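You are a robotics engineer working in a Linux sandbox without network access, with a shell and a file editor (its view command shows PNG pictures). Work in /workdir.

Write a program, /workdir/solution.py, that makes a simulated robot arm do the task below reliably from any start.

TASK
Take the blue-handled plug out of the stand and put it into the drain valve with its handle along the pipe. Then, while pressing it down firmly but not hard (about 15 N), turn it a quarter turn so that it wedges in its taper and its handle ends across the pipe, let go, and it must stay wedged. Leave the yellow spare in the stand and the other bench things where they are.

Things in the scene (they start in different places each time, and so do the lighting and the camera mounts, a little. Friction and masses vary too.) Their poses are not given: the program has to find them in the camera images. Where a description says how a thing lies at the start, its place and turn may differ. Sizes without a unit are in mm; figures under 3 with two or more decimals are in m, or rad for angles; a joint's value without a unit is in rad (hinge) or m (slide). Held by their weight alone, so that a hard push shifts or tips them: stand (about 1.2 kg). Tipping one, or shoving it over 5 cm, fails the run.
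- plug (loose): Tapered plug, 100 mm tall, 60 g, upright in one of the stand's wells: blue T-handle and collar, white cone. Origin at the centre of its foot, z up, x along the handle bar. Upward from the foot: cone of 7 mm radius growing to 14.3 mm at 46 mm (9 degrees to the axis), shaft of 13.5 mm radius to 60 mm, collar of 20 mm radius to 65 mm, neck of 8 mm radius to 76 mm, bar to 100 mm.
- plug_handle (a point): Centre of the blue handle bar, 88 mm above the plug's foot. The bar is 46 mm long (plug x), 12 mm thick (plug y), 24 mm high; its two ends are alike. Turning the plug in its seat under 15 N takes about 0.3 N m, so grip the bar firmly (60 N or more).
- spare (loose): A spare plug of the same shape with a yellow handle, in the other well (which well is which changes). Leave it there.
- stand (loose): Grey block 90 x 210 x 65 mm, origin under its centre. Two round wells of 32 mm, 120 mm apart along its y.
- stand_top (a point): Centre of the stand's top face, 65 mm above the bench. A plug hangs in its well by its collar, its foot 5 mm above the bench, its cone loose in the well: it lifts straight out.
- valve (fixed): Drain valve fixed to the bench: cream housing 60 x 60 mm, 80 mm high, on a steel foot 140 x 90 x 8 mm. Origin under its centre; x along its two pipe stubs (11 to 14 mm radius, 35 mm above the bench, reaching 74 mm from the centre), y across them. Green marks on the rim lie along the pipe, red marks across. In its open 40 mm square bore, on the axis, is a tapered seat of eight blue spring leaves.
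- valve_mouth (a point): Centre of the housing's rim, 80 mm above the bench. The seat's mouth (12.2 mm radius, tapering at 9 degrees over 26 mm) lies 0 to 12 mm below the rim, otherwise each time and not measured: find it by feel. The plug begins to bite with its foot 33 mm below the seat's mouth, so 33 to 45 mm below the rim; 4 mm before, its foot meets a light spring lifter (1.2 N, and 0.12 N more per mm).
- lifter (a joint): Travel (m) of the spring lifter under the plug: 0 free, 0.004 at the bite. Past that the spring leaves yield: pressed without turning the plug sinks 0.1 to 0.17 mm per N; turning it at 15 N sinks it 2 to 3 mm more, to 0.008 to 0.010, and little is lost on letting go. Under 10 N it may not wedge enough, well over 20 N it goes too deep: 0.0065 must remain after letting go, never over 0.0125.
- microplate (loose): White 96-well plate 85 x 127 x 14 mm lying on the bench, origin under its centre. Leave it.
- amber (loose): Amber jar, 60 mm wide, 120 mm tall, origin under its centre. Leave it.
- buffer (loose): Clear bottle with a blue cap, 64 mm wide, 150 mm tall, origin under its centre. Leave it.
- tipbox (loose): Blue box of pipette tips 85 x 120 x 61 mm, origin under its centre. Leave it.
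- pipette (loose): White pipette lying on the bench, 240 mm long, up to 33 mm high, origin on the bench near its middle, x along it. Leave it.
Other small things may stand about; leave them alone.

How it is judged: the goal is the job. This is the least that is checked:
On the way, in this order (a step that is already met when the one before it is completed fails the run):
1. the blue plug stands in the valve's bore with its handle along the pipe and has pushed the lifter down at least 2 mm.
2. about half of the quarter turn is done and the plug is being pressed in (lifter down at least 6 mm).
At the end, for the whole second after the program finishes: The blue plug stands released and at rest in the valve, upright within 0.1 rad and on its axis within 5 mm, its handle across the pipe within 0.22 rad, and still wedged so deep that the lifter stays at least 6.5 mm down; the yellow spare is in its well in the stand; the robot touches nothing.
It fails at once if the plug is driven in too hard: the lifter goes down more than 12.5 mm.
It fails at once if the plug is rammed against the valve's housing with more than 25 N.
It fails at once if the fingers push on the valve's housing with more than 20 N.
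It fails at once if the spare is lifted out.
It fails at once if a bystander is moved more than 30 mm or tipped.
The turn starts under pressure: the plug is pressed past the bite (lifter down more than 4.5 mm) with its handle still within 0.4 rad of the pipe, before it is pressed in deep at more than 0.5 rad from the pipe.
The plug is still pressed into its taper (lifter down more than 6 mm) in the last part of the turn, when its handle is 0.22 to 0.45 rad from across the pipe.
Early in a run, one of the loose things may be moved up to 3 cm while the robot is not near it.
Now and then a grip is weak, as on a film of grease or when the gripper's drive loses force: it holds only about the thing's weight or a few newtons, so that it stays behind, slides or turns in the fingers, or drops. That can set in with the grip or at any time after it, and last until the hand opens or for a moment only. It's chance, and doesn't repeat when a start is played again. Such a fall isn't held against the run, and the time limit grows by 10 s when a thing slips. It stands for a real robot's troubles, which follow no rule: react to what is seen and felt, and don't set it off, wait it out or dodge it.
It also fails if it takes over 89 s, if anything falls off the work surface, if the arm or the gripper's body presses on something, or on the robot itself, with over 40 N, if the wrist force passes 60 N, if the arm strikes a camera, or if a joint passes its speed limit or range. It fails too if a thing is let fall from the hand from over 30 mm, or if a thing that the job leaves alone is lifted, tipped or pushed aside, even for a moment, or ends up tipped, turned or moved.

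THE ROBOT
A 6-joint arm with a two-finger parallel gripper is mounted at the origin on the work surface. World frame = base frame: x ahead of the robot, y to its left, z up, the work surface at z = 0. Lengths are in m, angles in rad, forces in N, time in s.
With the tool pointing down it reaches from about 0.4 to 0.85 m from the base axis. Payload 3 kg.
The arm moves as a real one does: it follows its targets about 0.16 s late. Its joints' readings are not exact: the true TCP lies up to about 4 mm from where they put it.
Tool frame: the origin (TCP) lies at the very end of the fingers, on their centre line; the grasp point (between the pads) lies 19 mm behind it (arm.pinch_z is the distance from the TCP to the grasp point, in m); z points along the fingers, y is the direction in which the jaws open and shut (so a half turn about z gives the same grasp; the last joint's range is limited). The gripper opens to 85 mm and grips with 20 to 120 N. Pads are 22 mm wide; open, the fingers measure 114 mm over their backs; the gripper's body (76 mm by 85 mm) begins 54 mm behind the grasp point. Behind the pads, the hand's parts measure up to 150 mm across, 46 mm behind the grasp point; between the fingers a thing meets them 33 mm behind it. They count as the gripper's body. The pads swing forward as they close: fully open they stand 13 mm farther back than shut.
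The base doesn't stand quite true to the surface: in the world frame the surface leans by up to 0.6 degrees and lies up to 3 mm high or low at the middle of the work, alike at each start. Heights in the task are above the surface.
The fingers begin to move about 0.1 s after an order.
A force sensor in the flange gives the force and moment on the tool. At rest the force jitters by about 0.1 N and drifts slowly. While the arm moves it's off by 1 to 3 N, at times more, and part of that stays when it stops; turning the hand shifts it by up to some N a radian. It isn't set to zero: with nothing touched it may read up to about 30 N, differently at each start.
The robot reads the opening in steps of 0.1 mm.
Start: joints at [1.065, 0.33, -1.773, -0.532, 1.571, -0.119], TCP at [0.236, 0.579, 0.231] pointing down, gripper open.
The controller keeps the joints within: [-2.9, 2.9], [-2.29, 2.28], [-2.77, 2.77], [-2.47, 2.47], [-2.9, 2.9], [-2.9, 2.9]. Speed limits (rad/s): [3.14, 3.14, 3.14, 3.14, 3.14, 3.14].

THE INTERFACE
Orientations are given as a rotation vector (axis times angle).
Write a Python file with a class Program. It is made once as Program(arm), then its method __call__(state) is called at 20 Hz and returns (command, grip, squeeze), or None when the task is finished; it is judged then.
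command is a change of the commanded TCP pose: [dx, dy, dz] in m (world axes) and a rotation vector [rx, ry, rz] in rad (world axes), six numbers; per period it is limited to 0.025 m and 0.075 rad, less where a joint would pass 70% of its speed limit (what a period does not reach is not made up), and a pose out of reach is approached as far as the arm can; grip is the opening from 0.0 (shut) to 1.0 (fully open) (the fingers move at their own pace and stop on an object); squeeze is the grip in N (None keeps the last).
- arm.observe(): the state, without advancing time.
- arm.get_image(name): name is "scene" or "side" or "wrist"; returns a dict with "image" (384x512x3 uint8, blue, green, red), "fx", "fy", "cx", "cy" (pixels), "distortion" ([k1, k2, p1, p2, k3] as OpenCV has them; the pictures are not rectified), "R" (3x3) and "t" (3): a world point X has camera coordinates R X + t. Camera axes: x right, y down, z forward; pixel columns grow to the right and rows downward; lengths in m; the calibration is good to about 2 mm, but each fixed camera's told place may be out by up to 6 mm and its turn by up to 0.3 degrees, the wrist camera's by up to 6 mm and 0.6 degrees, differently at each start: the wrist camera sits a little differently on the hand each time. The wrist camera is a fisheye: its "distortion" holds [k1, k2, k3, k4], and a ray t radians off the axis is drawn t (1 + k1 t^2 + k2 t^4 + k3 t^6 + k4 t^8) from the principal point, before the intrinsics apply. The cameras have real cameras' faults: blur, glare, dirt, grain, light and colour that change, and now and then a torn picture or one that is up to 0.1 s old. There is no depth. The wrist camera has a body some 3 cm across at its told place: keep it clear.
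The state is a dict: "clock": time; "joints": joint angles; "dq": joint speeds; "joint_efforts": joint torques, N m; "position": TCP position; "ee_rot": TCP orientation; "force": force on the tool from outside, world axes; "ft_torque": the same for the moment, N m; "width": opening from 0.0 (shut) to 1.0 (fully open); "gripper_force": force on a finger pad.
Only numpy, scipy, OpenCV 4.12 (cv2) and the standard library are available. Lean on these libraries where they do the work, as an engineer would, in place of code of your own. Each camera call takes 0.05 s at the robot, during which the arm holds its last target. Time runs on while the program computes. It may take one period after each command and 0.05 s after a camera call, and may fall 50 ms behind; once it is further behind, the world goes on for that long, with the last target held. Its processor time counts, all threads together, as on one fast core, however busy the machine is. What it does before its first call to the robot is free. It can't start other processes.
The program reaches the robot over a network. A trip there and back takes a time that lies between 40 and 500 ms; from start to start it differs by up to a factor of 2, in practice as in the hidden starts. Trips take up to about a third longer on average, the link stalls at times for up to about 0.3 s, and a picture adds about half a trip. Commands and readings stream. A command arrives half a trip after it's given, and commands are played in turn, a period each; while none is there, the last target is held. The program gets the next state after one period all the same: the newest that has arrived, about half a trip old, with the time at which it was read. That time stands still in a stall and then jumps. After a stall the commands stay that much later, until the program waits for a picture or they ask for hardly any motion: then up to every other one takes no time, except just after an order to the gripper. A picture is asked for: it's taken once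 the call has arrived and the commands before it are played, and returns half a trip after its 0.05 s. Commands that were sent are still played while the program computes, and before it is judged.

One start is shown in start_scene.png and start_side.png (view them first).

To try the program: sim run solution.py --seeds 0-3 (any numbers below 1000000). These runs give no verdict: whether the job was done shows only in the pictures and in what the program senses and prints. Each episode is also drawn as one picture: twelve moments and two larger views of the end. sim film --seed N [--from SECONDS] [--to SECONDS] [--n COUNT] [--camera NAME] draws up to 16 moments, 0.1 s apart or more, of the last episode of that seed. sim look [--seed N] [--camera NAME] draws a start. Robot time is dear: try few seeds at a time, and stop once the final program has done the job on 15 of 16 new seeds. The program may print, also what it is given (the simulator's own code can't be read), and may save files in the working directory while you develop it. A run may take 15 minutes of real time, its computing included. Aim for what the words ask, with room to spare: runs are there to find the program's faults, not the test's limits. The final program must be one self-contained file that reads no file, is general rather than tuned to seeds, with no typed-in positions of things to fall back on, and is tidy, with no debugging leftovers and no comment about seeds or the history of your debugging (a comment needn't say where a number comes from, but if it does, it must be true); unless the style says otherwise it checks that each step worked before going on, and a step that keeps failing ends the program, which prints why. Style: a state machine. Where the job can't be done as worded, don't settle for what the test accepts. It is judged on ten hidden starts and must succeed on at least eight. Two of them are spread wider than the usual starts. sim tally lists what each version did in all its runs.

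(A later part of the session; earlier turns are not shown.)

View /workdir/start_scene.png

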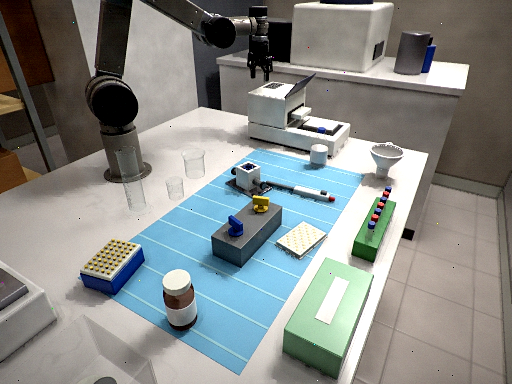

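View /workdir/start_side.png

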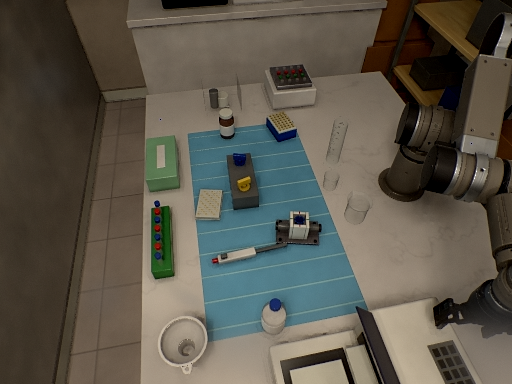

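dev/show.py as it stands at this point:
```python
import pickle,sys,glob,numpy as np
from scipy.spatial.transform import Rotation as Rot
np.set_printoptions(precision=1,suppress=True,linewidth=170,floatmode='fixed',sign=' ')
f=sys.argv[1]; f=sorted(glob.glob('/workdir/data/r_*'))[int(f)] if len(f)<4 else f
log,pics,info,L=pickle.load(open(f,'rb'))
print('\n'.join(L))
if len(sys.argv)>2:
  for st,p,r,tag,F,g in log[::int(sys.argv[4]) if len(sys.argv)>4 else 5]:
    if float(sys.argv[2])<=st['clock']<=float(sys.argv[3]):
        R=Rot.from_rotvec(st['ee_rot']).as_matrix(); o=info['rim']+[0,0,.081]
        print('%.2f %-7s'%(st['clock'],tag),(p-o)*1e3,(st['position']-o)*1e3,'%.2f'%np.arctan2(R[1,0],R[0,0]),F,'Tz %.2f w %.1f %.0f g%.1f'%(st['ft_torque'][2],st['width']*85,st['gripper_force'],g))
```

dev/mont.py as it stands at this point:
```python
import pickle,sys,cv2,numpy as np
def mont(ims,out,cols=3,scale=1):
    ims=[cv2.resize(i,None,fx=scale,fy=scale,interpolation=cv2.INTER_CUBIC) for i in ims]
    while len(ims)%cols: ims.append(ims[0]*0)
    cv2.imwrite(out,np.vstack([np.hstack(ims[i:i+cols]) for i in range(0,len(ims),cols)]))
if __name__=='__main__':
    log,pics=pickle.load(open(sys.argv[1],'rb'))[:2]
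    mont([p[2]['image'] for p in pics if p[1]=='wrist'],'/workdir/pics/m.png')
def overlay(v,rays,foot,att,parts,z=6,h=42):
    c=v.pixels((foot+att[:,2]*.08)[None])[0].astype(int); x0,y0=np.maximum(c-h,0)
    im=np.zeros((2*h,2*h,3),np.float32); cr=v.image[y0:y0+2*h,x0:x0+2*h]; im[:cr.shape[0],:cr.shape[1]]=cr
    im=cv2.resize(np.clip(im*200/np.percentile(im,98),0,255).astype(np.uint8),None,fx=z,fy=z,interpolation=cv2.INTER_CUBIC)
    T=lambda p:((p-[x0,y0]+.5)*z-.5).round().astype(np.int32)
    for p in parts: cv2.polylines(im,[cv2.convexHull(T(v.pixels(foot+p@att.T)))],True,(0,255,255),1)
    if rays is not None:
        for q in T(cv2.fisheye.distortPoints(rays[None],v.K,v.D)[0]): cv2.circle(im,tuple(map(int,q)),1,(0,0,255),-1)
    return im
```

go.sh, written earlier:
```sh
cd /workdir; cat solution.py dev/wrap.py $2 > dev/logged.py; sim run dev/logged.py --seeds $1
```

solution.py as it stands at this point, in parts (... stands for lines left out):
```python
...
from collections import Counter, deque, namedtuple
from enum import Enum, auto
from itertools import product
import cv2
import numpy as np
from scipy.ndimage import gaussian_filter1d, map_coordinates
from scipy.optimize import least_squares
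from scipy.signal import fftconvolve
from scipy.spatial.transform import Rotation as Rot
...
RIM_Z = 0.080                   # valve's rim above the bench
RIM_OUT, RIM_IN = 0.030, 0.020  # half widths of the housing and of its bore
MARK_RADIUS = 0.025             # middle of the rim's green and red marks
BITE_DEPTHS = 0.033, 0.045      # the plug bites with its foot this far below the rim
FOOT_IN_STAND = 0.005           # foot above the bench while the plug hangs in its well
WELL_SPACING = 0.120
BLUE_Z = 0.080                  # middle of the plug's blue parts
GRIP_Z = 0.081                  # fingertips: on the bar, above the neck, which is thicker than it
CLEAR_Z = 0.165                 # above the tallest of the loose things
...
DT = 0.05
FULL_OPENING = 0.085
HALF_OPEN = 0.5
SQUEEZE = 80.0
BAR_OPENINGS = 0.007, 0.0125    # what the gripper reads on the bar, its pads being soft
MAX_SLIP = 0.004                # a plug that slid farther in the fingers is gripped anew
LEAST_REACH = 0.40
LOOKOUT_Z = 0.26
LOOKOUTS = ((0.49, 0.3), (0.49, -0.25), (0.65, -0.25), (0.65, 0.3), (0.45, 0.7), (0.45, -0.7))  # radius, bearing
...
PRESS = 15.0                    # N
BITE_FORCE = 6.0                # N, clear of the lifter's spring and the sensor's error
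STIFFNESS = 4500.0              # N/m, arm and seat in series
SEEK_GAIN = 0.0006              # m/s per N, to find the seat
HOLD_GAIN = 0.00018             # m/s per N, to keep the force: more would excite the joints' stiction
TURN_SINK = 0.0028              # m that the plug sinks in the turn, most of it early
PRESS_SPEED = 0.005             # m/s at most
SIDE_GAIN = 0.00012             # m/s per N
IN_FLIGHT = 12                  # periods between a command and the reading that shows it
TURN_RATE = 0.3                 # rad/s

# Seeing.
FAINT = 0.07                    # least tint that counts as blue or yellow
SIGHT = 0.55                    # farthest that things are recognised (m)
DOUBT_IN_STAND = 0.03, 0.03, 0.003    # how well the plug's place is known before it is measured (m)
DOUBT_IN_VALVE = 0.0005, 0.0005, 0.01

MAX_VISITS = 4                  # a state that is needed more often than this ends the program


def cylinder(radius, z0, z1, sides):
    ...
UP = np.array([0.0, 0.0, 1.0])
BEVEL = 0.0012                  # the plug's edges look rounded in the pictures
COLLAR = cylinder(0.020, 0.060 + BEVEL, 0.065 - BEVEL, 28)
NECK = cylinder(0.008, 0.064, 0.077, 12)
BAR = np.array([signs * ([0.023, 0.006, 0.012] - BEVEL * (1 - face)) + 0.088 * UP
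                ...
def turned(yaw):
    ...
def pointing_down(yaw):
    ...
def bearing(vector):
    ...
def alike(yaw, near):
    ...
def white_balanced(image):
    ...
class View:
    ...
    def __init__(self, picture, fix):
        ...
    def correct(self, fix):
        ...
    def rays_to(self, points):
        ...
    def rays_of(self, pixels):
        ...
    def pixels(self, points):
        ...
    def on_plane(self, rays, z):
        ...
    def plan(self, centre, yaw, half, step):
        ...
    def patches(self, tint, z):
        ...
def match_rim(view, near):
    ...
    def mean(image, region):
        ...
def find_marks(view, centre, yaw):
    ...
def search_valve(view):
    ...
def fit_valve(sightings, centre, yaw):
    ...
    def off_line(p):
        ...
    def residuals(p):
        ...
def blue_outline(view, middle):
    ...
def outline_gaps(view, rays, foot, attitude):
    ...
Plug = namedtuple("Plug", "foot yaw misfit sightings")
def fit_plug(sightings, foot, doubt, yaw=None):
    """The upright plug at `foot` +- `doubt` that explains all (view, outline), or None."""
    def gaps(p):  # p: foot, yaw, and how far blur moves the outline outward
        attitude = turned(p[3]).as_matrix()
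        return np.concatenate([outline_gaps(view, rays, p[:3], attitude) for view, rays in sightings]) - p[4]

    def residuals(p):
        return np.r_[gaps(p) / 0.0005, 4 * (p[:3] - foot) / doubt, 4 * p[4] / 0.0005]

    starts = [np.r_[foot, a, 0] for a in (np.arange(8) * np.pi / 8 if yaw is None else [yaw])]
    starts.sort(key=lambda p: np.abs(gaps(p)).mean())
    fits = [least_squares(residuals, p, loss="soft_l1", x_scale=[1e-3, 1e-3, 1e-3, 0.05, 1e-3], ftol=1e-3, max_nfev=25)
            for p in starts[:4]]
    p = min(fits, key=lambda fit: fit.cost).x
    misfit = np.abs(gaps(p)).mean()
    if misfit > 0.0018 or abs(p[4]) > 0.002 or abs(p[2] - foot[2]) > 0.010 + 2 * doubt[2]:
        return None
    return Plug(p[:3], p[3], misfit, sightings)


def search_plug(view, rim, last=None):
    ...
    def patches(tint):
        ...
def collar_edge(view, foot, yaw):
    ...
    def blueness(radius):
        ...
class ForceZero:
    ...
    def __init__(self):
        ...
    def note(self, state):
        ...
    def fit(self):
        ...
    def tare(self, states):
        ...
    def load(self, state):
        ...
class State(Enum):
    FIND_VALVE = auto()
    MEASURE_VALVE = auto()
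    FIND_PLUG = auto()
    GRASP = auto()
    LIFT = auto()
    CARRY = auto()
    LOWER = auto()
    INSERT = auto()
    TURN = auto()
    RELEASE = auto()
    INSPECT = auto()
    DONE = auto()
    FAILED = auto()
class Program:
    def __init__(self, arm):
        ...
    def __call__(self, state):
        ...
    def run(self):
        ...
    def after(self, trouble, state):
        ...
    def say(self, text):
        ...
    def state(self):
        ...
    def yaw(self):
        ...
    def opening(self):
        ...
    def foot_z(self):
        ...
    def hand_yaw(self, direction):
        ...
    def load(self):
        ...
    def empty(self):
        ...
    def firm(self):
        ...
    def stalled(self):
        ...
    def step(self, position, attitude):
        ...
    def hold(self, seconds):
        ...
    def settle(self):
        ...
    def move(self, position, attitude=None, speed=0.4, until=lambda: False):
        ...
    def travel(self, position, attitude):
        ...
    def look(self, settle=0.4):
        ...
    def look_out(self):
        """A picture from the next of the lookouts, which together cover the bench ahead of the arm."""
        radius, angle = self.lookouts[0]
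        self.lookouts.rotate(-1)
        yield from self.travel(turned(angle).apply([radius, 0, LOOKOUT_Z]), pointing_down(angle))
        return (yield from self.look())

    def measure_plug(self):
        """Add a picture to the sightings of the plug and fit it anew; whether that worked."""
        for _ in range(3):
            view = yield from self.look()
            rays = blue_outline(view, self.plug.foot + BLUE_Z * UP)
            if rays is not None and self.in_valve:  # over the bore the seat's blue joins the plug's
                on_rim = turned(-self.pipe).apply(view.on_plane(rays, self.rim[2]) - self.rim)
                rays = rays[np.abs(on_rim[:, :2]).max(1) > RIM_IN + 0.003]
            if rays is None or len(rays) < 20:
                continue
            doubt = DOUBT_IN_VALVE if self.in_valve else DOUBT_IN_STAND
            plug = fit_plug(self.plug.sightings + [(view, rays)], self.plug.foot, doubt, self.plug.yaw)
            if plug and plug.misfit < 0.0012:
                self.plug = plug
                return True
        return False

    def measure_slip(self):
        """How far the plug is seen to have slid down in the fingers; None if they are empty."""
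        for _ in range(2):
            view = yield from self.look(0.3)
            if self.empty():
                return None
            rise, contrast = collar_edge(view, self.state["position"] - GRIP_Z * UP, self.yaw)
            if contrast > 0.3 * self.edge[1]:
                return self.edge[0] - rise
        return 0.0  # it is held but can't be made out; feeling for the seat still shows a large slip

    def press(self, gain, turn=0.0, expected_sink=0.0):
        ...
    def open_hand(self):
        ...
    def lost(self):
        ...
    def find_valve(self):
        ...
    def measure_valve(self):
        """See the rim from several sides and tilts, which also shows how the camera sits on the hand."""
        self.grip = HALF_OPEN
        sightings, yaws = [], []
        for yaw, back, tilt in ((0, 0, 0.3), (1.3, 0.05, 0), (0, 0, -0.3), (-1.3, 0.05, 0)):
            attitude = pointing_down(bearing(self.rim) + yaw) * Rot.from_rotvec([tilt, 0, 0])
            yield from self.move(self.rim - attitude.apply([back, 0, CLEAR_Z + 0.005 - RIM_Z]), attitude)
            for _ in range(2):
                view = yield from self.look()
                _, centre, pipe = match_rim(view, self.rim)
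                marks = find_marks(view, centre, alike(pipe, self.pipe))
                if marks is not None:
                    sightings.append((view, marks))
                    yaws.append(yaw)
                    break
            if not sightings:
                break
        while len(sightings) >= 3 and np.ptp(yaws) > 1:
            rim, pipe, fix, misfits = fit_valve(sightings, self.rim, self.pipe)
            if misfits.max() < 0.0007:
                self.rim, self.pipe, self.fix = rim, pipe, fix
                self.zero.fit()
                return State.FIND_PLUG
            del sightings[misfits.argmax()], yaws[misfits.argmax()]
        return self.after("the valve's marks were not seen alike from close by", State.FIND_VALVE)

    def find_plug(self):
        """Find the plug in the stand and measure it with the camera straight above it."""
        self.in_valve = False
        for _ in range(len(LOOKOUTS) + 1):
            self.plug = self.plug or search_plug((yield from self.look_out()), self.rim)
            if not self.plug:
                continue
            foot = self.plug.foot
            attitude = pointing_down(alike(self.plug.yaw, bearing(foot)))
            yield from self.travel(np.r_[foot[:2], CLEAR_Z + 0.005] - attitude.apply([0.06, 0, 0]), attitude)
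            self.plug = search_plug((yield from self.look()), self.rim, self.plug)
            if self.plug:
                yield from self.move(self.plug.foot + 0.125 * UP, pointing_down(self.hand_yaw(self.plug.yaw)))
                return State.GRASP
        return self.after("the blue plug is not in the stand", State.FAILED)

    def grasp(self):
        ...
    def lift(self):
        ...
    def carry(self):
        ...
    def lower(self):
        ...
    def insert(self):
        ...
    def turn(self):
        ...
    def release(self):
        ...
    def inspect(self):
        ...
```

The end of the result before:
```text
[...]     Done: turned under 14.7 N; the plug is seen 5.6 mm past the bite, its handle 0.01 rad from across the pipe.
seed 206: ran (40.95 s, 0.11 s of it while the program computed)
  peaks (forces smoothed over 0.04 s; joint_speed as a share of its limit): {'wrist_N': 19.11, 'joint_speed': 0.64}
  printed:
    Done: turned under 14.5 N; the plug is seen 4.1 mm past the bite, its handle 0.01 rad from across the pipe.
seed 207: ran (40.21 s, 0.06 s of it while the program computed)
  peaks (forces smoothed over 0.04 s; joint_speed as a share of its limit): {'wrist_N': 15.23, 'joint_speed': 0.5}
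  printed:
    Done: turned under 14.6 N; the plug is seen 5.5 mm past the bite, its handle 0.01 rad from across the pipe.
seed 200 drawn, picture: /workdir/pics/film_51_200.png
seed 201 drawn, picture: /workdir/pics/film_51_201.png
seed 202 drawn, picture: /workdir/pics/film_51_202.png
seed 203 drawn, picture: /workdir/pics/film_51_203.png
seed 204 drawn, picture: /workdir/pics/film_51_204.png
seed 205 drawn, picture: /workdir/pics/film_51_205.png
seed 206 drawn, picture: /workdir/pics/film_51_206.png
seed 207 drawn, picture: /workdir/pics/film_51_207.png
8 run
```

```bash
cd /workdir; cat > dev/f3.py <<'E'


_Q = Program
class Program(_Q):
    def lift(s):
        yield
        return State.DONE
MAX_VISITS = 2
E
bash dev/go.sh 200 dev/f3.py; python3 dev/show.py -1; cat > dev/t14.py <<'E'
import pickle,glob,sys
sys.path.insert(0,'/workdir')
from solution import *
from mont import *
log,pics,I,L=pickle.load(open(sorted(glob.glob('/workdir/data/r_*'))[-1],'rb'))
i=[p[0] for p in pics].index('grasp'); ims=[];b=[]
pl=search_plug(View(pics[i-1][2],I['fix']),I['rim'])
for p in pics[i-1:i+3]:
    v=View(p[2],I['fix']); r=blue_outline(v,pl.foot+.08*UP); ims.append(overlay(v,r,pl.foot,turned(pl.yaw).as_matrix(),(COLLAR,BAR),4,60))
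    v.image=cv2.applyColorMap(np.clip(v.blue*700,0,255).astype(np.uint8),cv2.COLORMAP_TURBO).astype(np.float32); b.append(overlay(v,None,pl.foot,np.eye(3),(),4,60))
mont(ims+b,'/workdir/pics/m.png',4)
E
cd dev; python3 t14.py
```

View /workdir/pics/m.png

```text
seed 200: ran (23.78 s, 0.17 s of it while the program computed)
  peaks (forces smoothed over 0.04 s; joint_speed as a share of its limit): {'wrist_N': 2.0, 'joint_speed': 0.62}
  printed:
    16.9 s: the plug is not where it was seen; next FIND_PLUG
    22.3 s: the plug is not where it was seen; next FIND_PLUG
    Giving up: FIND_PLUG keeps failing: the plug is not where it was seen.
    /workdir/data/r_92222303.pkl find_valve@0.4 measure_valve@3.0 find_plug@11.3 grasp@14.0 find_plug@16.9 grasp@19.3
seed 200 drawn, picture: /workdir/pics/film_52_200.png
1 run
find_valve@0.4
fit_plug (array([ 0.5972, -0.0932,  0.0045]), 0.38094761261961285, 0.0005351704079518456)
measure_valve@3.0
fit_valve (array([0.5079, 0.1799, 0.0811]), 0.22532801727563184, array([ 0.0011,  0.0001, -0.0158, -0.0029,  0.0002,  0.0007]), array([0.0002, 0.0001, 0.0002, 0.0001]))
find_plug@11.3
fit_plug (array([ 0.5941, -0.1002,  0.0047]), 0.37584450968984723, 0.00024416181831506286)
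grasp@14.0
fit_plug None
fit_plug (array([ 0.5941, -0.1004,  0.0025]), 0.35204605111114823, 0.001776294734543739)
fit_plug (array([ 0.5941, -0.1004,  0.0026]), 0.3516403342308091, 0.0017220547745856456)
find_plug@16.9
fit_plug (array([ 0.5937, -0.1004,  0.005 ]), 0.3778619745850641, 0.0003996901291151746)
grasp@19.3
fit_plug None
fit_plug (array([ 0.5936, -0.1005,  0.0016]), 0.3436608737078801, 0.0017693226664443542)
fit_plug None
```

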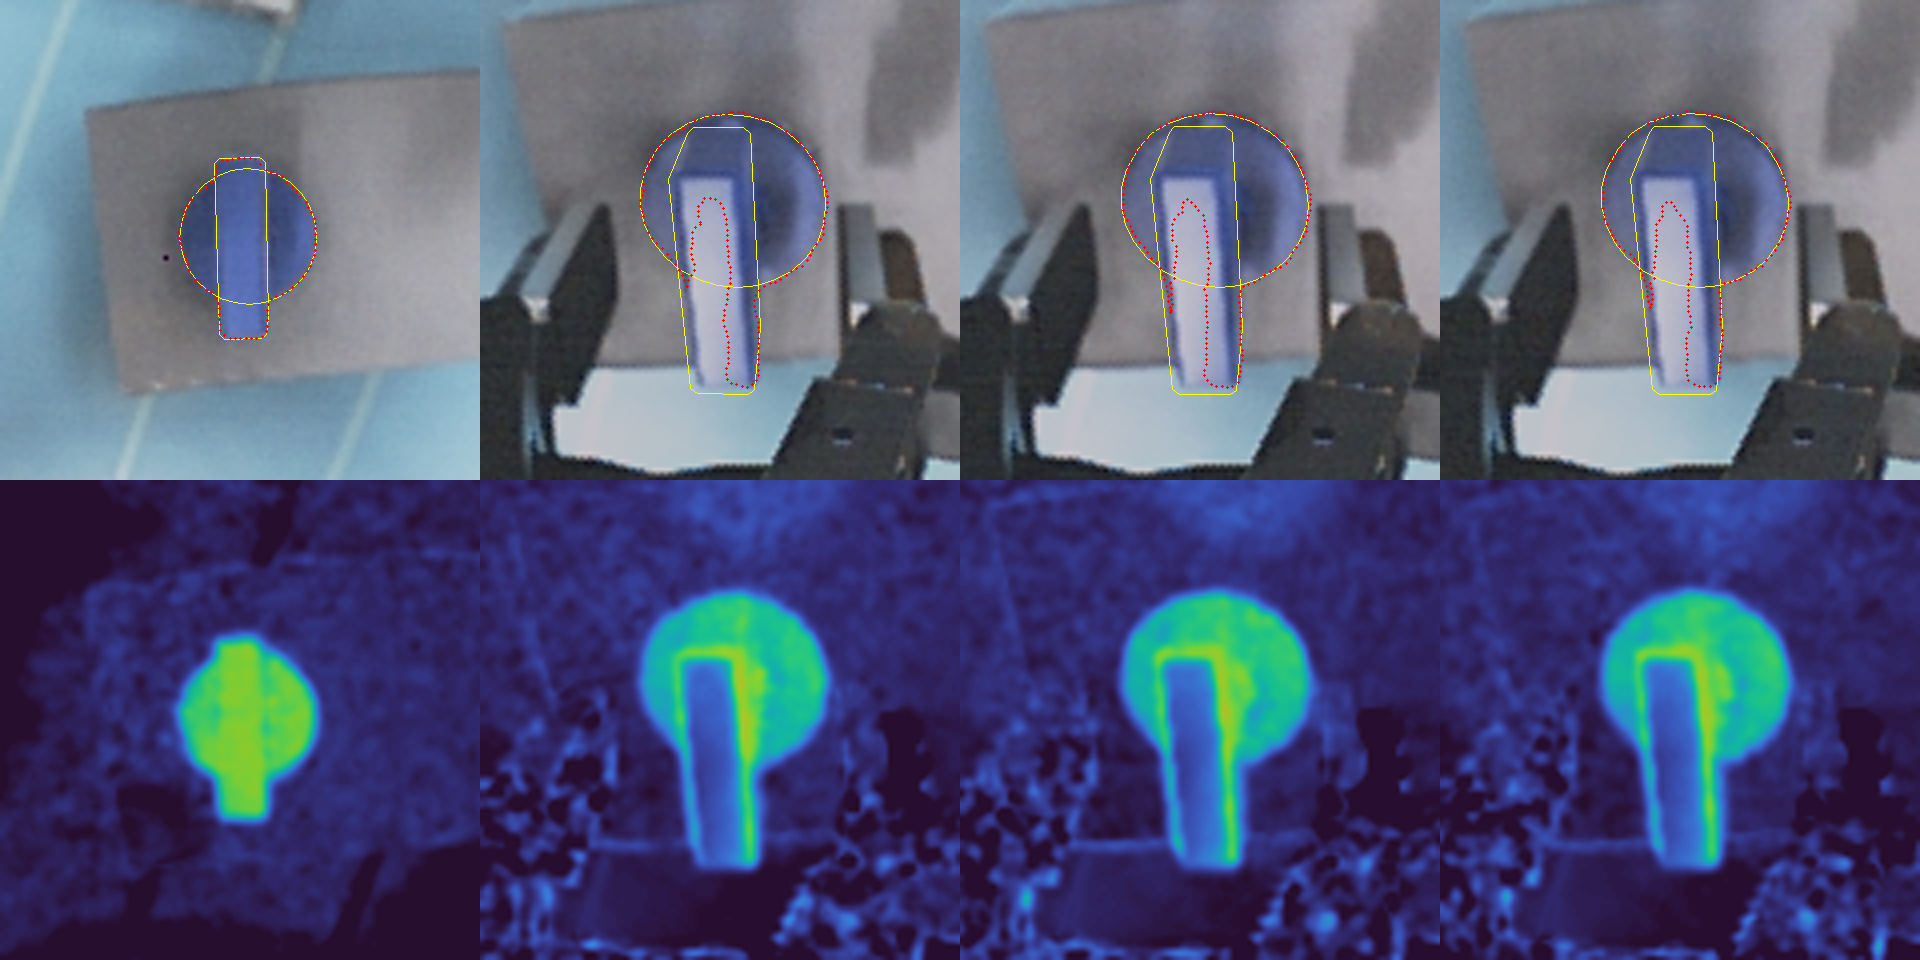

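```bash
cd /workdir; cp solution.py dev/v3.py; python3 - <<'E'
s=open('solution.py').read()
def rep(a,b,n=1):
    global s
    assert s.count(a)==n,(a,s.count(a))
    s=s.replace(a,b)
rep("    misfit = np.abs(gaps(p)).mean()\n","    misfit = np.percentile(np.abs(gaps(p)), 65)  # glare may bleach part of the outline\n")
rep('''DOUBT_IN_STAND =''','''# Glare depends on where one looks from, so each further try takes another viewpoint.
VALVE_VIEWS = ((0, 0, 0.3), (1.3, 0.05, 0), (0, 0, -0.3), (-1.3, 0.05, 0),  # yaw, step back, tilt
               (-1.0, -0.01, 0.2), (0.2, 0.04, 0), (1.0, -0.01, -0.2))
PLUG_VIEWS = ((-0.06, 0, 0), (-0.02, 0.05, 0), (-0.02, -0.05, 0))  # steps aside, in the hand's frame
DOUBT_IN_STAND =''')
a=s.index("    def measure_plug"); b=s.index("    def measure_slip")
s=s[:a]+'''    def look_at_plug(self):
        """Add a picture to the sightings of the plug and fit it anew; whether that worked."""
        view = yield from self.look()
        rays = blue_outline(view, self.plug.foot + BLUE_Z * UP)
        if rays is not None and self.in_valve:  # over the bore the seat's blue joins the plug's
            on_rim = turned(-self.pipe).apply(view.on_plane(rays, self.rim[2]) - self.rim)
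            rays = rays[np.abs(on_rim[:, :2]).max(1) > RIM_IN + 0.003]
        if rays is None or len(rays) < 20:
            return False
        doubt = DOUBT_IN_VALVE if self.in_valve else DOUBT_IN_STAND
        plug = fit_plug(self.plug.sightings + [(view, rays)], self.plug.foot, doubt, self.plug.yaw)
        if not plug or plug.misfit > 0.0012:
            return False
        self.plug = plug
        return True

    def measure_plug(self):
        """Look at the plug from here and, failing that, from its sides; whether that worked."""
        if (yield from self.look_at_plug()):
            return True
        start = self.position
        above = np.r_[start[:2], max(start[2], CLEAR_Z)]
        for aside in PLUG_VIEWS[1:]:
            yield from self.travel(above + self.attitude.apply(aside), self.attitude)
            if (yield from self.look_at_plug()):
                yield from self.move(above)
                yield from self.move(start, speed=0.12)
                yield from self.settle()
                return True
        return False

'''+s[b:]
a=s.index("        for yaw, back, tilt in ((0"); b=s.index("        while len(sightings) >= 3")
s=s[:a]+'''        for tries, (yaw, back, tilt) in enumerate(VALVE_VIEWS):
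            if (tries >= 2 and not sightings) or (len(sightings) >= 4 and np.ptp(yaws) > 1.9):
                break
            attitude = pointing_down(bearing(self.rim) + yaw) * Rot.from_rotvec([tilt, 0, 0])
            yield from self.move(self.rim - attitude.apply([back, 0, CLEAR_Z + 0.005 - RIM_Z]), attitude)
            view = yield from self.look()
            _, centre, pipe = match_rim(view, self.rim)
            marks = find_marks(view, centre, alike(pipe, self.pipe))
            if marks is not None:
                sightings.append((view, marks))
                yaws.append(yaw)
'''+s[b:]
a=s.index("            foot = self.plug.foot\n"); b=s.index('        return self.after("the blue plug is not in')
s=s[:a]+'''            last = self.plug
            attitude = pointing_down(alike(last.yaw, bearing(last.foot)))
            for aside in PLUG_VIEWS:
                yield from self.travel(np.r_[last.foot[:2], CLEAR_Z + 0.005] + attitude.apply(aside), attitude)
                self.plug = search_plug((yield from self.look()), self.rim, last)
                if self.plug:
                    yield from self.move(self.plug.foot + 0.125 * UP, pointing_down(self.hand_yaw(self.plug.yaw)))
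                    return State.GRASP
'''+s[b:]
rep("and measure it with the camera straight above it.","and measure it from above.")
open('solution.py','w').write(s)
E
cat > dev/t15.py <<'E'
import pickle,glob,sys,collections
sys.path.insert(0,'/workdir')
from solution import *
C=collections.Counter(); seen=set(); M=[]
for f in sorted(glob.glob('/workdir/data/r_*')):
    log,pics,I,L=pickle.load(open(f,'rb'))
    key=tuple(np.round(I['rim'][:2],2))
    if key in seen: continue
    seen.add(key)
    i=[p[0] for p in pics].index('grasp'); true=pics[i][3]['position'][:2]
    for k,p in enumerate(pics[:i]):
        r=search_plug(View(p[2],I['fix']),I['rim'])
        C[p[0], 'none' if r is None else 'ok' if np.linalg.norm(r.foot[:2]-true)<.02 else 'WRONG']+=1
    v=View(pics[i][2],I['fix']); o=fit_plug(r.sightings+[(v,blue_outline(v,r.foot+.08*UP))],r.foot,DOUBT_IN_STAND,r.yaw); M.append((round(o.misfit*1e3,2),round(o.foot[2]*1e3,1)))
print(C); print([tuple(map(float,m)) for m in M])
E
python3 dev/t15.py
cat > dev/f4.py <<'E'


_Q = Program
_fm, _sp, _n = find_marks, search_plug, Counter()
def find_marks(*a):
    _n['m'] += 1
    return None if _n['m'] in (3, 4) else _fm(*a)
def search_plug(view, rim, last=None):
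    _n['p'] += last is not None
    return None if last and _n['p'] == 1 else _sp(view, rim, last)
class Program(_Q):
    """faults: two valve views, the first overhead plug view and each first close plug view are spoilt"""
    def look_at_plug(s):
        _n[s.tag] += 1
        if _n[s.tag] == 1:
            yield from s.look(); return False
        return (yield from super().look_at_plug())
E
bash dev/go.sh 200 dev/f4.py; python3 dev/show.py -1
```

```text
Counter({('measure_valve', 'none'): 41, ('measure_valve', 'ok'): 23, ('find_plug', 'ok'): 20, ('find_valve', 'ok'): 16, ('find_valve', 'none'): 4, ('find_plug', 'none'): 1})
[(0.46, 1.5), (0.35, 4.1), (0.42, 0.6), (0.42, 3.3), (0.31, 3.1), (0.49, 4.3), (0.48, 3.1), (0.29, 2.5), (0.49, 3.5), (0.37, 3.3), (0.37, 2.8), (0.51, 3.1), (0.33, 4.3), (0.31, 1.4), (0.38, 3.5), (0.71, 2.9)]
seed 200: ran (58.4 s, 0.21 s of it while the program computed)
  peaks (forces smoothed over 0.04 s; joint_speed as a share of its limit): {'wrist_N': 19.44, 'joint_speed': 0.48}
  printed:
    Done: turned under 14.5 N; the plug is seen 2.4 mm past the bite, its handle 0.01 rad from across the pipe.
    /workdir/data/r_92224025.pkl find_valve@0.4 measure_valve@3.0 find_plug@16.4 grasp@20.1 lift@27.2 carry@28.5 lower@30.4 insert@33.3 turn@45.4 release@51.7 inspect@52.2
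    turn Fz 11.9..16.7 mean 14.5 side max 8.1 | bite depth 45.4, past bite: start 1.6 end 4.4 seen 2.4 | xy 0.0 yaw err -0.011 | rim [0.508 0.18  0.081]
seed 200 drawn, picture: /workdir/pics/film_53_200.png
1 run
find_valve@0.4
fit_plug (array([ 0.5972, -0.0932,  0.0045]), 0.38094761261961285, 0.0005972805444269377)
measure_valve@3.0
fit_valve (array([0.508, 0.18 , 0.081]), 0.2233943085489834, array([ 0.001 ,  0.0014, -0.0175, -0.0031,  0.0001,  0.0008]), array([0.0002, 0.0001, 0.0003, 0.0002, 0.0002]))
find_plug@16.4
fit_plug (array([ 0.593 , -0.1004,  0.0026]), 0.3755182077045811, 0.00030773534947114425)
grasp@20.1
fit_plug (array([ 0.5929, -0.1002,  0.0018]), 0.3770491907097803, 0.0003512019412336555)
collar_edge (2.0816681711721685e-17, 10.995397)
lift@27.2
collar_edge (2.0816681711721685e-17, 11.440603)
carry@28.5
lower@30.4
collar_edge (0.0005000000000000213, 13.496403)
insert@33.3
turn@45.4
release@51.7
inspect@52.2
fit_plug (array([0.508 , 0.18  , 0.0333]), 1.7829355547321213, 0.00029609026463547824)
```

```bash
cd /workdir; awk 'length>120' solution.py; sim run solution.py --seeds 300-307
```

```text
seed 300: ran (39.8 s, 0.09 s of it while the program computed)
  peaks (forces smoothed over 0.04 s; joint_speed as a share of its limit): {'wrist_N': 15.08, 'joint_speed': 0.62}
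  printed:
    Done: turned under 14.3 N; the plug is seen 4.7 mm past the bite, its handle 0.02 rad from across the pipe.
seed 301: ran (42.33 s, 0.26 s of it while the program computed)
  peaks (forces smoothed over 0.04 s; joint_speed as a share of its limit): {'wrist_N': 15.34, 'joint_speed': 0.51}
  printed:
    Done: turned under 14.6 N; the plug is seen 5.3 mm past the bite, its handle 0.00 rad from across the pipe.
seed 302: ran (42.31 s, 0.24 s of it while the program computed)
  peaks (forces smoothed over 0.04 s; joint_speed as a share of its limit): {'wrist_N': 15.29, 'joint_speed': 0.63}
  printed:
    Done: turned under 14.5 N; the plug is seen 4.1 mm past the bite, its handle 0.00 rad from across the pipe.
seed 303: ran (40.61 s, 0.08 s of it while the program computed)
  peaks (forces smoothed over 0.04 s; joint_speed as a share of its limit): {'wrist_N': 15.44, 'joint_speed': 0.51}
  printed:
    Done: turned under 14.8 N; the plug is seen 6.5 mm past the bite, its handle 0.00 rad from across the pipe.
seed 304: ran (41.43 s)
  peaks (forces smoothed over 0.04 s; joint_speed as a share of its limit): {'wrist_N': 15.82, 'joint_speed': 0.62}
  printed:
    Done: turned under 14.6 N; the plug is seen 4.8 mm past the bite, its handle 0.03 rad from across the pipe.
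seed 305: ran (41.33 s, 0.05 s of it while the program computed)
  peaks (forces smoothed over 0.04 s; joint_speed as a share of its limit): {'wrist_N': 16.39, 'joint_speed': 0.5}
  printed:
    Done: turned under 14.4 N; the plug is seen 3.6 mm past the bite, its handle 0.01 rad from across the pipe.
seed 306: ran (40.88 s)
  peaks (forces smoothed over 0.04 s; joint_speed as a share of its limit): {'wrist_N': 15.73, 'joint_speed': 0.51}
  printed:
    Done: turned under 14.7 N; the plug is seen 4.2 mm past the bite, its handle 0.01 rad from across the pipe.
seed 307: ran (44.53 s)
  peaks (forces smoothed over 0.04 s; joint_speed as a share of its limit): {'wrist_N': 18.93, 'joint_speed': 0.59}
  printed:
    Done: turned under 14.5 N; the plug is seen 4.3 mm past the bite, its handle 0.01 rad from across the pipe.
seed 300 drawn, picture: /workdir/pics/film_61_300.png
seed 301 drawn, picture: /workdir/pics/film_61_301.png
seed 302 drawn, picture: /workdir/pics/film_61_302.png
seed 303 drawn, picture: /workdir/pics/film_61_303.png
seed 304 drawn, picture: /workdir/pics/film_61_304.png
seed 305 drawn, picture: /workdir/pics/film_61_305.png
seed 306 drawn, picture: /workdir/pics/film_61_306.png
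seed 307 drawn, picture: /workdir/pics/film_61_307.png
8 run
```

```bash
cd /workdir; sim run solution.py --seeds 308-315
```

```text
seed 308: ran (40.48 s, 0.09 s of it while the program computed)
  peaks (forces smoothed over 0.04 s; joint_speed as a share of its limit): {'wrist_N': 15.3, 'joint_speed': 0.58}
  printed:
    Done: turned under 14.6 N; the plug is seen 5.2 mm past the bite, its handle 0.02 rad from across the pipe.
seed 309: ran (44.13 s, 0.06 s of it while the program computed)
  peaks (forces smoothed over 0.04 s; joint_speed as a share of its limit): {'wrist_N': 20.92, 'joint_speed': 0.6}
  printed:
    16.8 s: poor grip: 2 N at 12.0 mm
    Done: turned under 14.3 N; the plug is seen 3.9 mm past the bite, its handle 0.03 rad from across the pipe.
seed 310: ran (40.84 s, 0.07 s of it while the program computed)
  peaks (forces smoothed over 0.04 s; joint_speed as a share of its limit): {'wrist_N': 19.36, 'joint_speed': 0.6}
  printed:
    Done: turned under 14.1 N; the plug is seen 3.9 mm past the bite, its handle 0.01 rad from across the pipe.
seed 311: ran (50.92 s)
  peaks (forces smoothed over 0.04 s; joint_speed as a share of its limit): {'wrist_N': 21.22, 'joint_speed': 0.49}
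  printed:
    Done: turned under 14.6 N; the plug is seen 4.8 mm past the bite, its handle 0.01 rad from across the pipe.
seed 312: ran (53.78 s, 0.07 s of it while the program computed)
  peaks (forces smoothed over 0.04 s; joint_speed as a share of its limit): {'wrist_N': 20.27, 'joint_speed': 0.51}
  printed:
    Done: turned under 14.4 N; the plug is seen 4.6 mm past the bite, its handle 0.03 rad from across the pipe.
seed 313: ran (41.42 s)
  peaks (forces smoothed over 0.04 s; joint_speed as a share of its limit): {'wrist_N': 16.13, 'joint_speed': 0.54}
  printed:
    Done: turned under 14.6 N; the plug is seen 4.2 mm past the bite, its handle 0.00 rad from across the pipe.
seed 314: ran (37.88 s)
  peaks (forces smoothed over 0.04 s; joint_speed as a share of its limit): {'wrist_N': 15.66, 'joint_speed': 0.67}
  printed:
    Done: turned under 14.5 N; the plug is seen 3.5 mm past the bite, its handle 0.02 rad from across the pipe.
seed 315: ran (42.48 s, 0.35 s of it while the program computed)
  peaks (forces smoothed over 0.04 s; joint_speed as a share of its limit): {'wrist_N': 14.94, 'joint_speed': 0.61}
  printed:
    Done: turned under 14.5 N; the plug is seen 3.8 mm past the bite, its handle 0.01 rad from across the pipe.
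seed 308 drawn, picture: /workdir/pics/film_69_308.png
seed 309 drawn, picture: /workdir/pics/film_69_309.png
seed 310 drawn, picture: /workdir/pics/film_69_310.png
seed 311 drawn, picture: /workdir/pics/film_69_311.png
seed 312 drawn, picture: /workdir/pics/film_69_312.png
seed 313 drawn, picture: /workdir/pics/film_69_313.png
seed 314 drawn, picture: /workdir/pics/film_69_314.png
seed 315 drawn, picture: /workdir/pics/film_69_315.png
8 run
```

```bash
cd /workdir; python3 - <<'E'
import cv2,glob,numpy as np
ims=[]
for s in range(300,316):
    im=cv2.imread(glob.glob('pics/film_6?_%d.png'%s)[0])
    w=cv2.resize(im[845:955,235:350],(225,225),interpolation=cv2.INTER_CUBIC)
    t=np.hstack([im[0:225,0:300][70:225,30:270],im[450:675,900:1200][70:225,30:270],cv2.resize(w,(155,155))])
    cv2.putText(t,str(s),(4,16),0,.6,(0,255,255),2); ims.append(t)
ims+= [ims[0]*0]*2
cv2.imwrite('pics/m.png',np.vstack([np.hstack(ims[i:i+3]) for i in range(0,18,3)]))
E
sim tally | tail -8; sed -n 1,85p solution.py
```

View /workdir/pics/m.png

View /workdir/pics/film_69_312.png

View /workdir/pics/film_69_311.png

```text
version 15, dev/logged.py: 1 runs, on seeds 12; peak wrist force 22 N, highest fall 0 mm, largest shift of a thing to be left alone 0 mm
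version 16, solution.py: 8 runs, on seeds 100-107; peak wrist force 25 N, highest fall 2 mm, largest shift of a thing to be left alone 0 mm
version 17, dev/logged.py: 1 runs, on seeds 103; peak wrist force 29 N, highest fall 0 mm, largest shift of a thing to be left alone 0 mm
version 18, dev/logged.py: 1 runs, on seeds 103; peak wrist force 24 N, highest fall 0 mm, largest shift of a thing to be left alone 0 mm
version 19, solution.py: 8 runs, on seeds 200-207; peak wrist force 22 N, highest fall 1 mm, largest shift of a thing to be left alone 0 mm
version 20, dev/logged.py: 1 runs, on seeds 200; peak wrist force 2 N, highest fall 0 mm, largest shift of a thing to be left alone 0 mm
version 21, dev/logged.py: 1 runs, on seeds 200; peak wrist force 19 N, highest fall 0 mm, largest shift of a thing to be left alone 0 mm
version 22, solution.py as it stands: 16 runs, on seeds 300-315; peak wrist force 21 N, highest fall 0 mm, largest shift of a thing to be left alone 0 mm
"""Take the blue plug from the stand, seat it in the drain valve and wedge it with a quarter turn.

A state machine. Each state is a generator that yields once per control period and returns the
next state. Everything is located with the wrist camera, whose mounting error is measured on the
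valve's rim marks; the seat's depth is found by feel.
"""
from collections import Counter, deque, namedtuple
from enum import Enum, auto
from itertools import product

import cv2
import numpy as np
from scipy.ndimage import gaussian_filter1d, map_coordinates
from scipy.optimize import least_squares
from scipy.signal import fftconvolve
from scipy.spatial.transform import Rotation as Rot

cv2.setNumThreads(1)

# The things (m). Heights on the plug are above its foot.
RIM_Z = 0.080                   # valve's rim above the bench
RIM_OUT, RIM_IN = 0.030, 0.020  # half widths of the housing and of its bore
MARK_RADIUS = 0.025             # middle of the rim's green and red marks
BITE_DEPTHS = 0.033, 0.045      # the plug bites with its foot this far below the rim
FOOT_IN_STAND = 0.005           # foot above the bench while the plug hangs in its well
WELL_SPACING = 0.120
BLUE_Z = 0.080                  # middle of the plug's blue parts
GRIP_Z = 0.081                  # fingertips: on the bar, above the neck, which is thicker than it
CLEAR_Z = 0.165                 # above the tallest of the loose things

# The robot.
DT = 0.05
FULL_OPENING = 0.085
HALF_OPEN = 0.5
SQUEEZE = 80.0
BAR_OPENINGS = 0.007, 0.0125    # what the gripper reads on the bar, its pads being soft
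MAX_SLIP = 0.004                # a plug that slid farther in the fingers is gripped anew
LEAST_REACH = 0.40
LOOKOUT_Z = 0.26
LOOKOUTS = ((0.49, 0.3), (0.49, -0.25), (0.65, -0.25), (0.65, 0.3), (0.45, 0.7), (0.45, -0.7))  # radius, bearing

# Pressing.
PRESS = 15.0                    # N
BITE_FORCE = 6.0                # N, clear of the lifter's spring and the sensor's error
STIFFNESS = 4500.0              # N/m, arm and seat in series
SEEK_GAIN = 0.0006              # m/s per N, to find the seat
HOLD_GAIN = 0.00018             # m/s per N, to keep the force: more would excite the joints' stiction
TURN_SINK = 0.0028              # m that the plug sinks in the turn, most of it early
PRESS_SPEED = 0.005             # m/s at most
SIDE_GAIN = 0.00012             # m/s per N
IN_FLIGHT = 12                  # periods between a command and the reading that shows it
TURN_RATE = 0.3                 # rad/s

# Seeing.
FAINT = 0.07                    # least tint that counts as blue or yellow
SIGHT = 0.55                    # farthest that things are recognised (m)
# Glare depends on where one looks from, so each further try takes another viewpoint.
VALVE_VIEWS = ((0, 0, 0.3), (1.3, 0.05, 0), (0, 0, -0.3), (-1.3, 0.05, 0),  # yaw, step back, tilt
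               (-1.0, -0.01, 0.2), (0.2, 0.04, 0), (1.0, -0.01, -0.2))
PLUG_VIEWS = ((-0.06, 0, 0), (-0.02, 0.05, 0), (-0.02, -0.05, 0))  # steps aside, in the hand's frame
DOUBT_IN_STAND = 0.03, 0.03, 0.003    # how well the plug's place is known before it is measured (m)
DOUBT_IN_VALVE = 0.0005, 0.0005, 0.01

MAX_VISITS = 4                  # a state that is needed more often than this ends the program


def cylinder(radius, z0, z1, sides):
    angles = np.linspace(0, 2 * np.pi, sides, endpoint=False)
    return np.array([[radius * np.cos(a), radius * np.sin(a), z] for z in (z0, z1) for a in angles])


UP = np.array([0.0, 0.0, 1.0])
BEVEL = 0.0012                  # the plug's edges look rounded in the pictures
COLLAR = cylinder(0.020, 0.060 + BEVEL, 0.065 - BEVEL, 28)
NECK = cylinder(0.008, 0.064, 0.077, 12)
BAR = np.array([signs * ([0.023, 0.006, 0.012] - BEVEL * (1 - face)) + 0.088 * UP
                for face in np.eye(3) for signs in np.array(list(product((-1, 1), repeat=3)))])


def turned(yaw):
    return Rot.from_rotvec(yaw * UP)


def pointing_down(yaw):
    return turned(yaw) * Rot.from_rotvec([np.pi, 0, 0])
```

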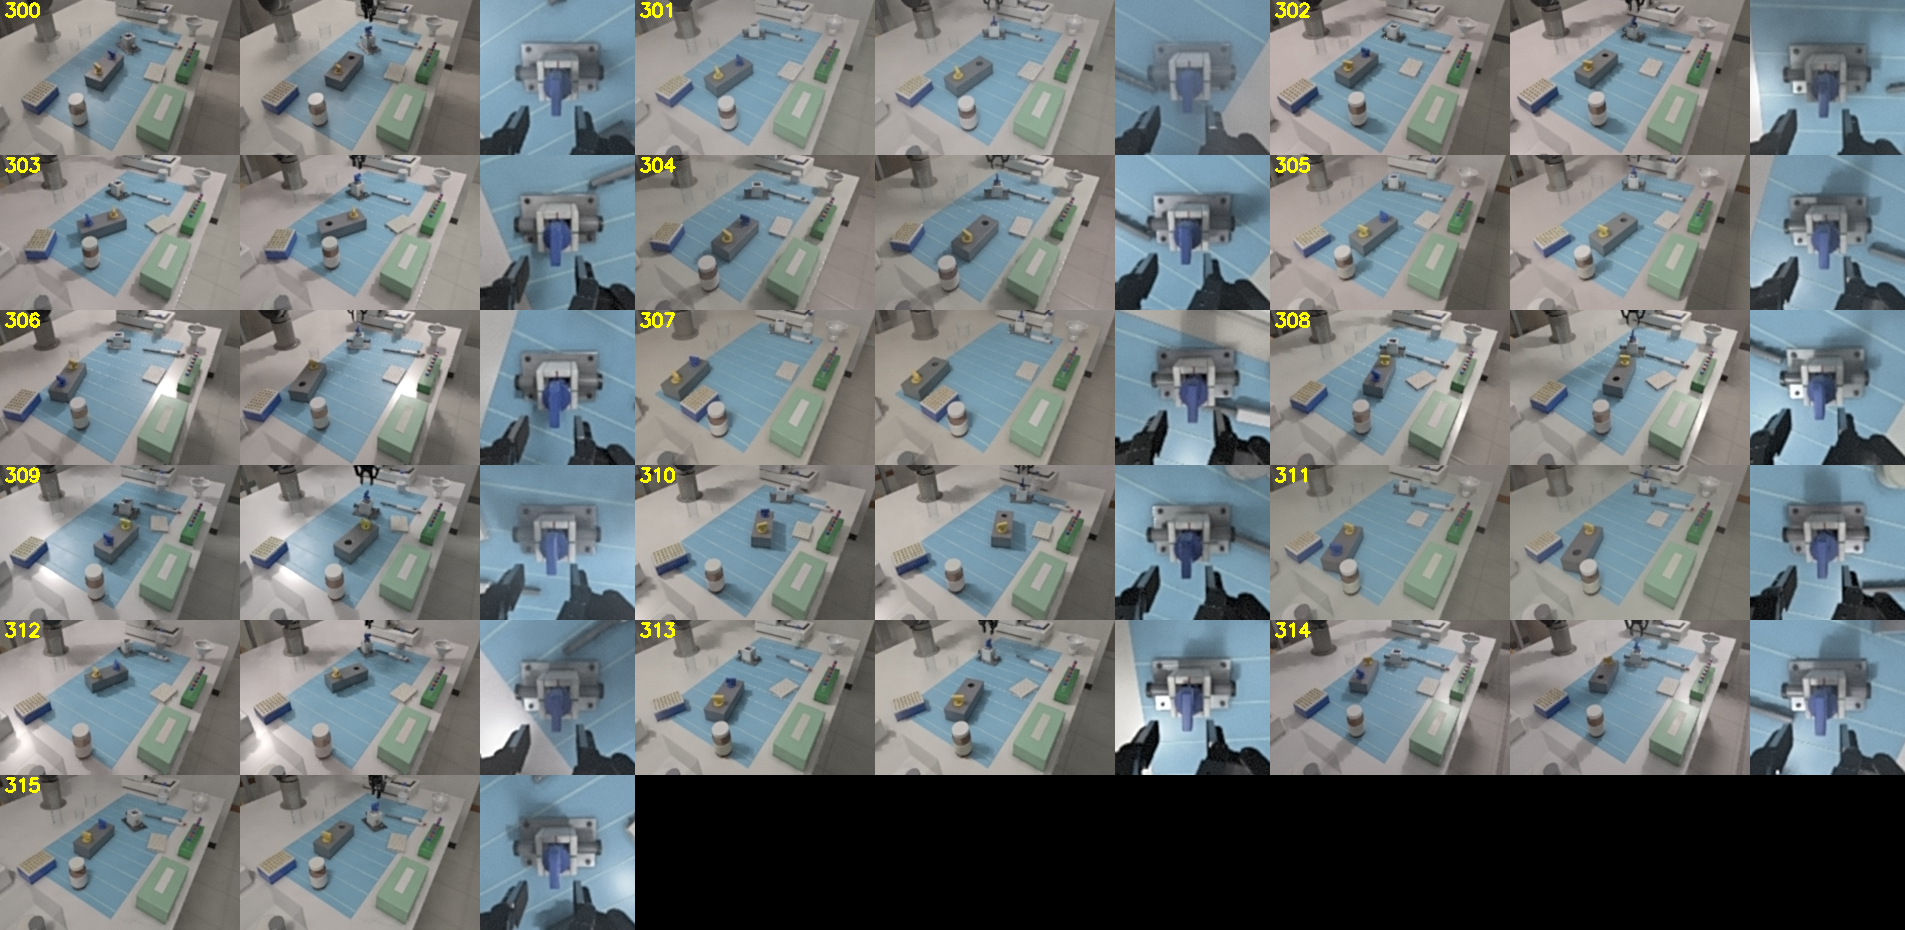

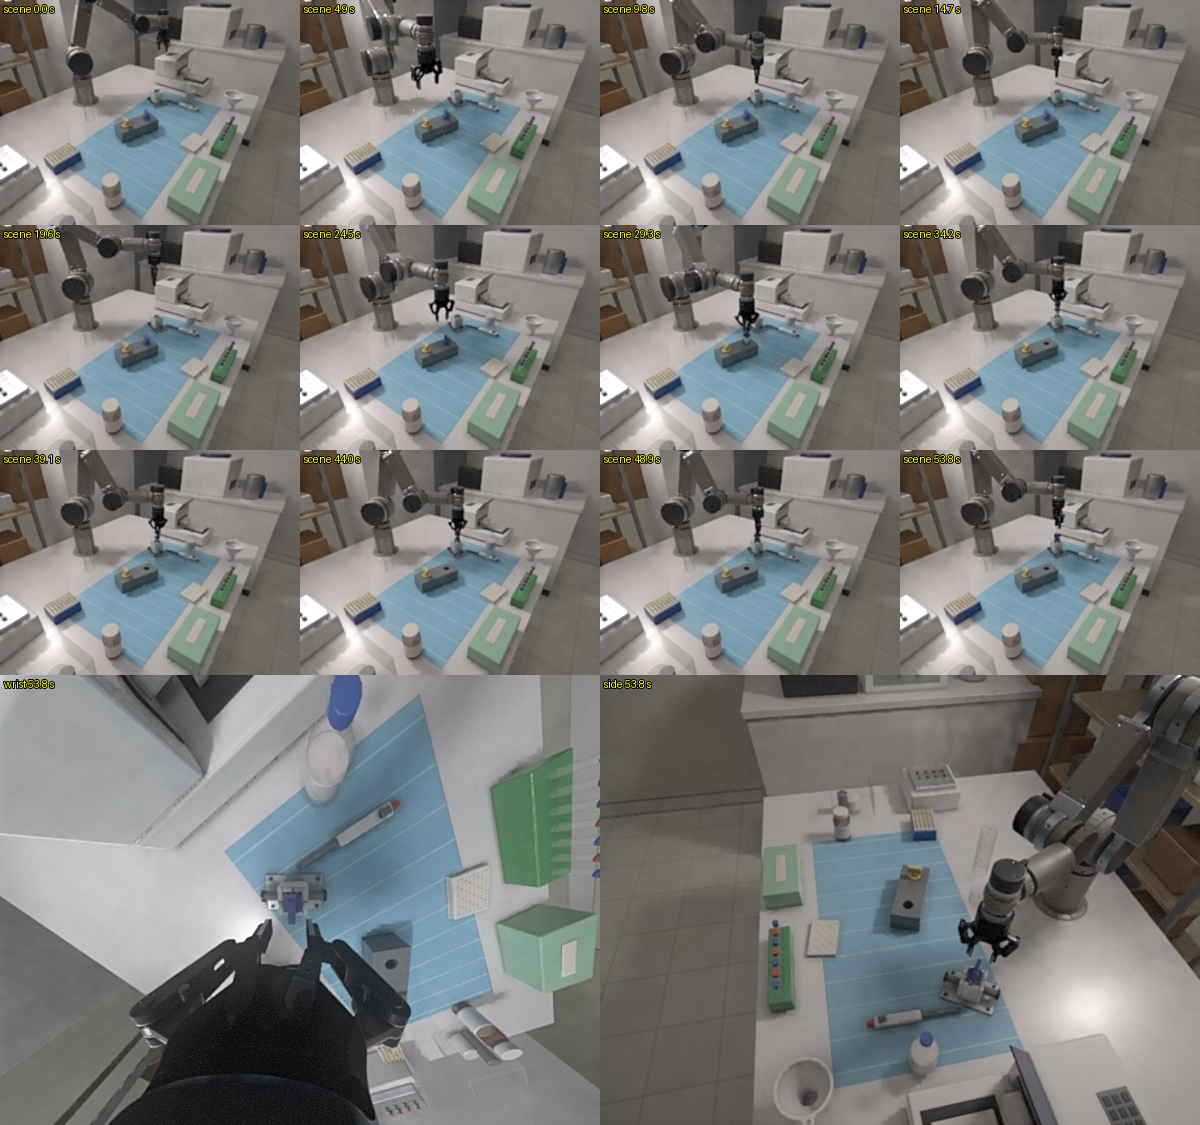

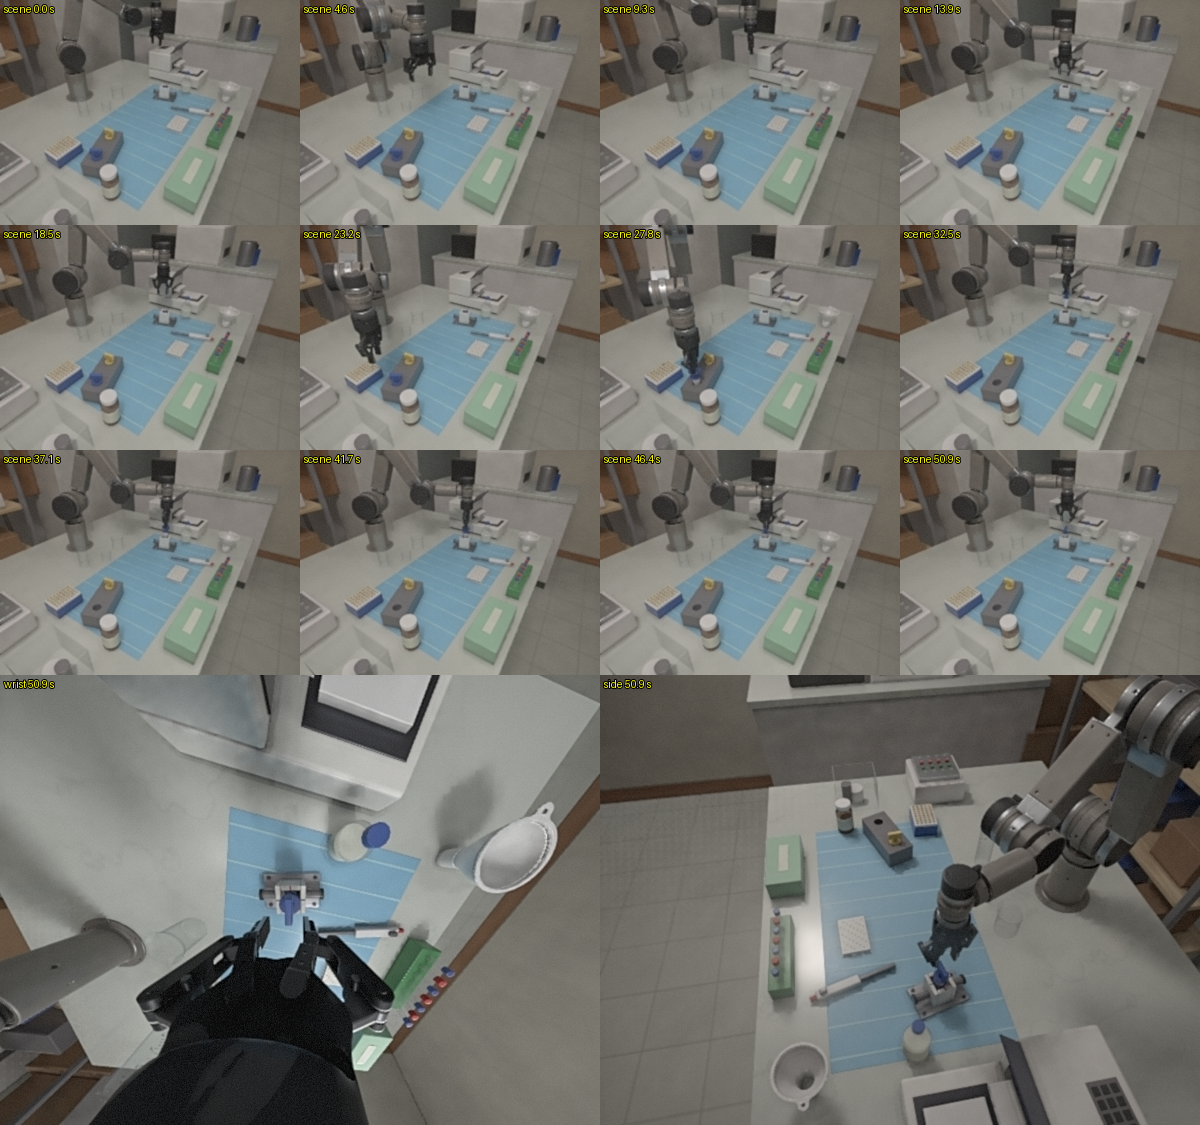

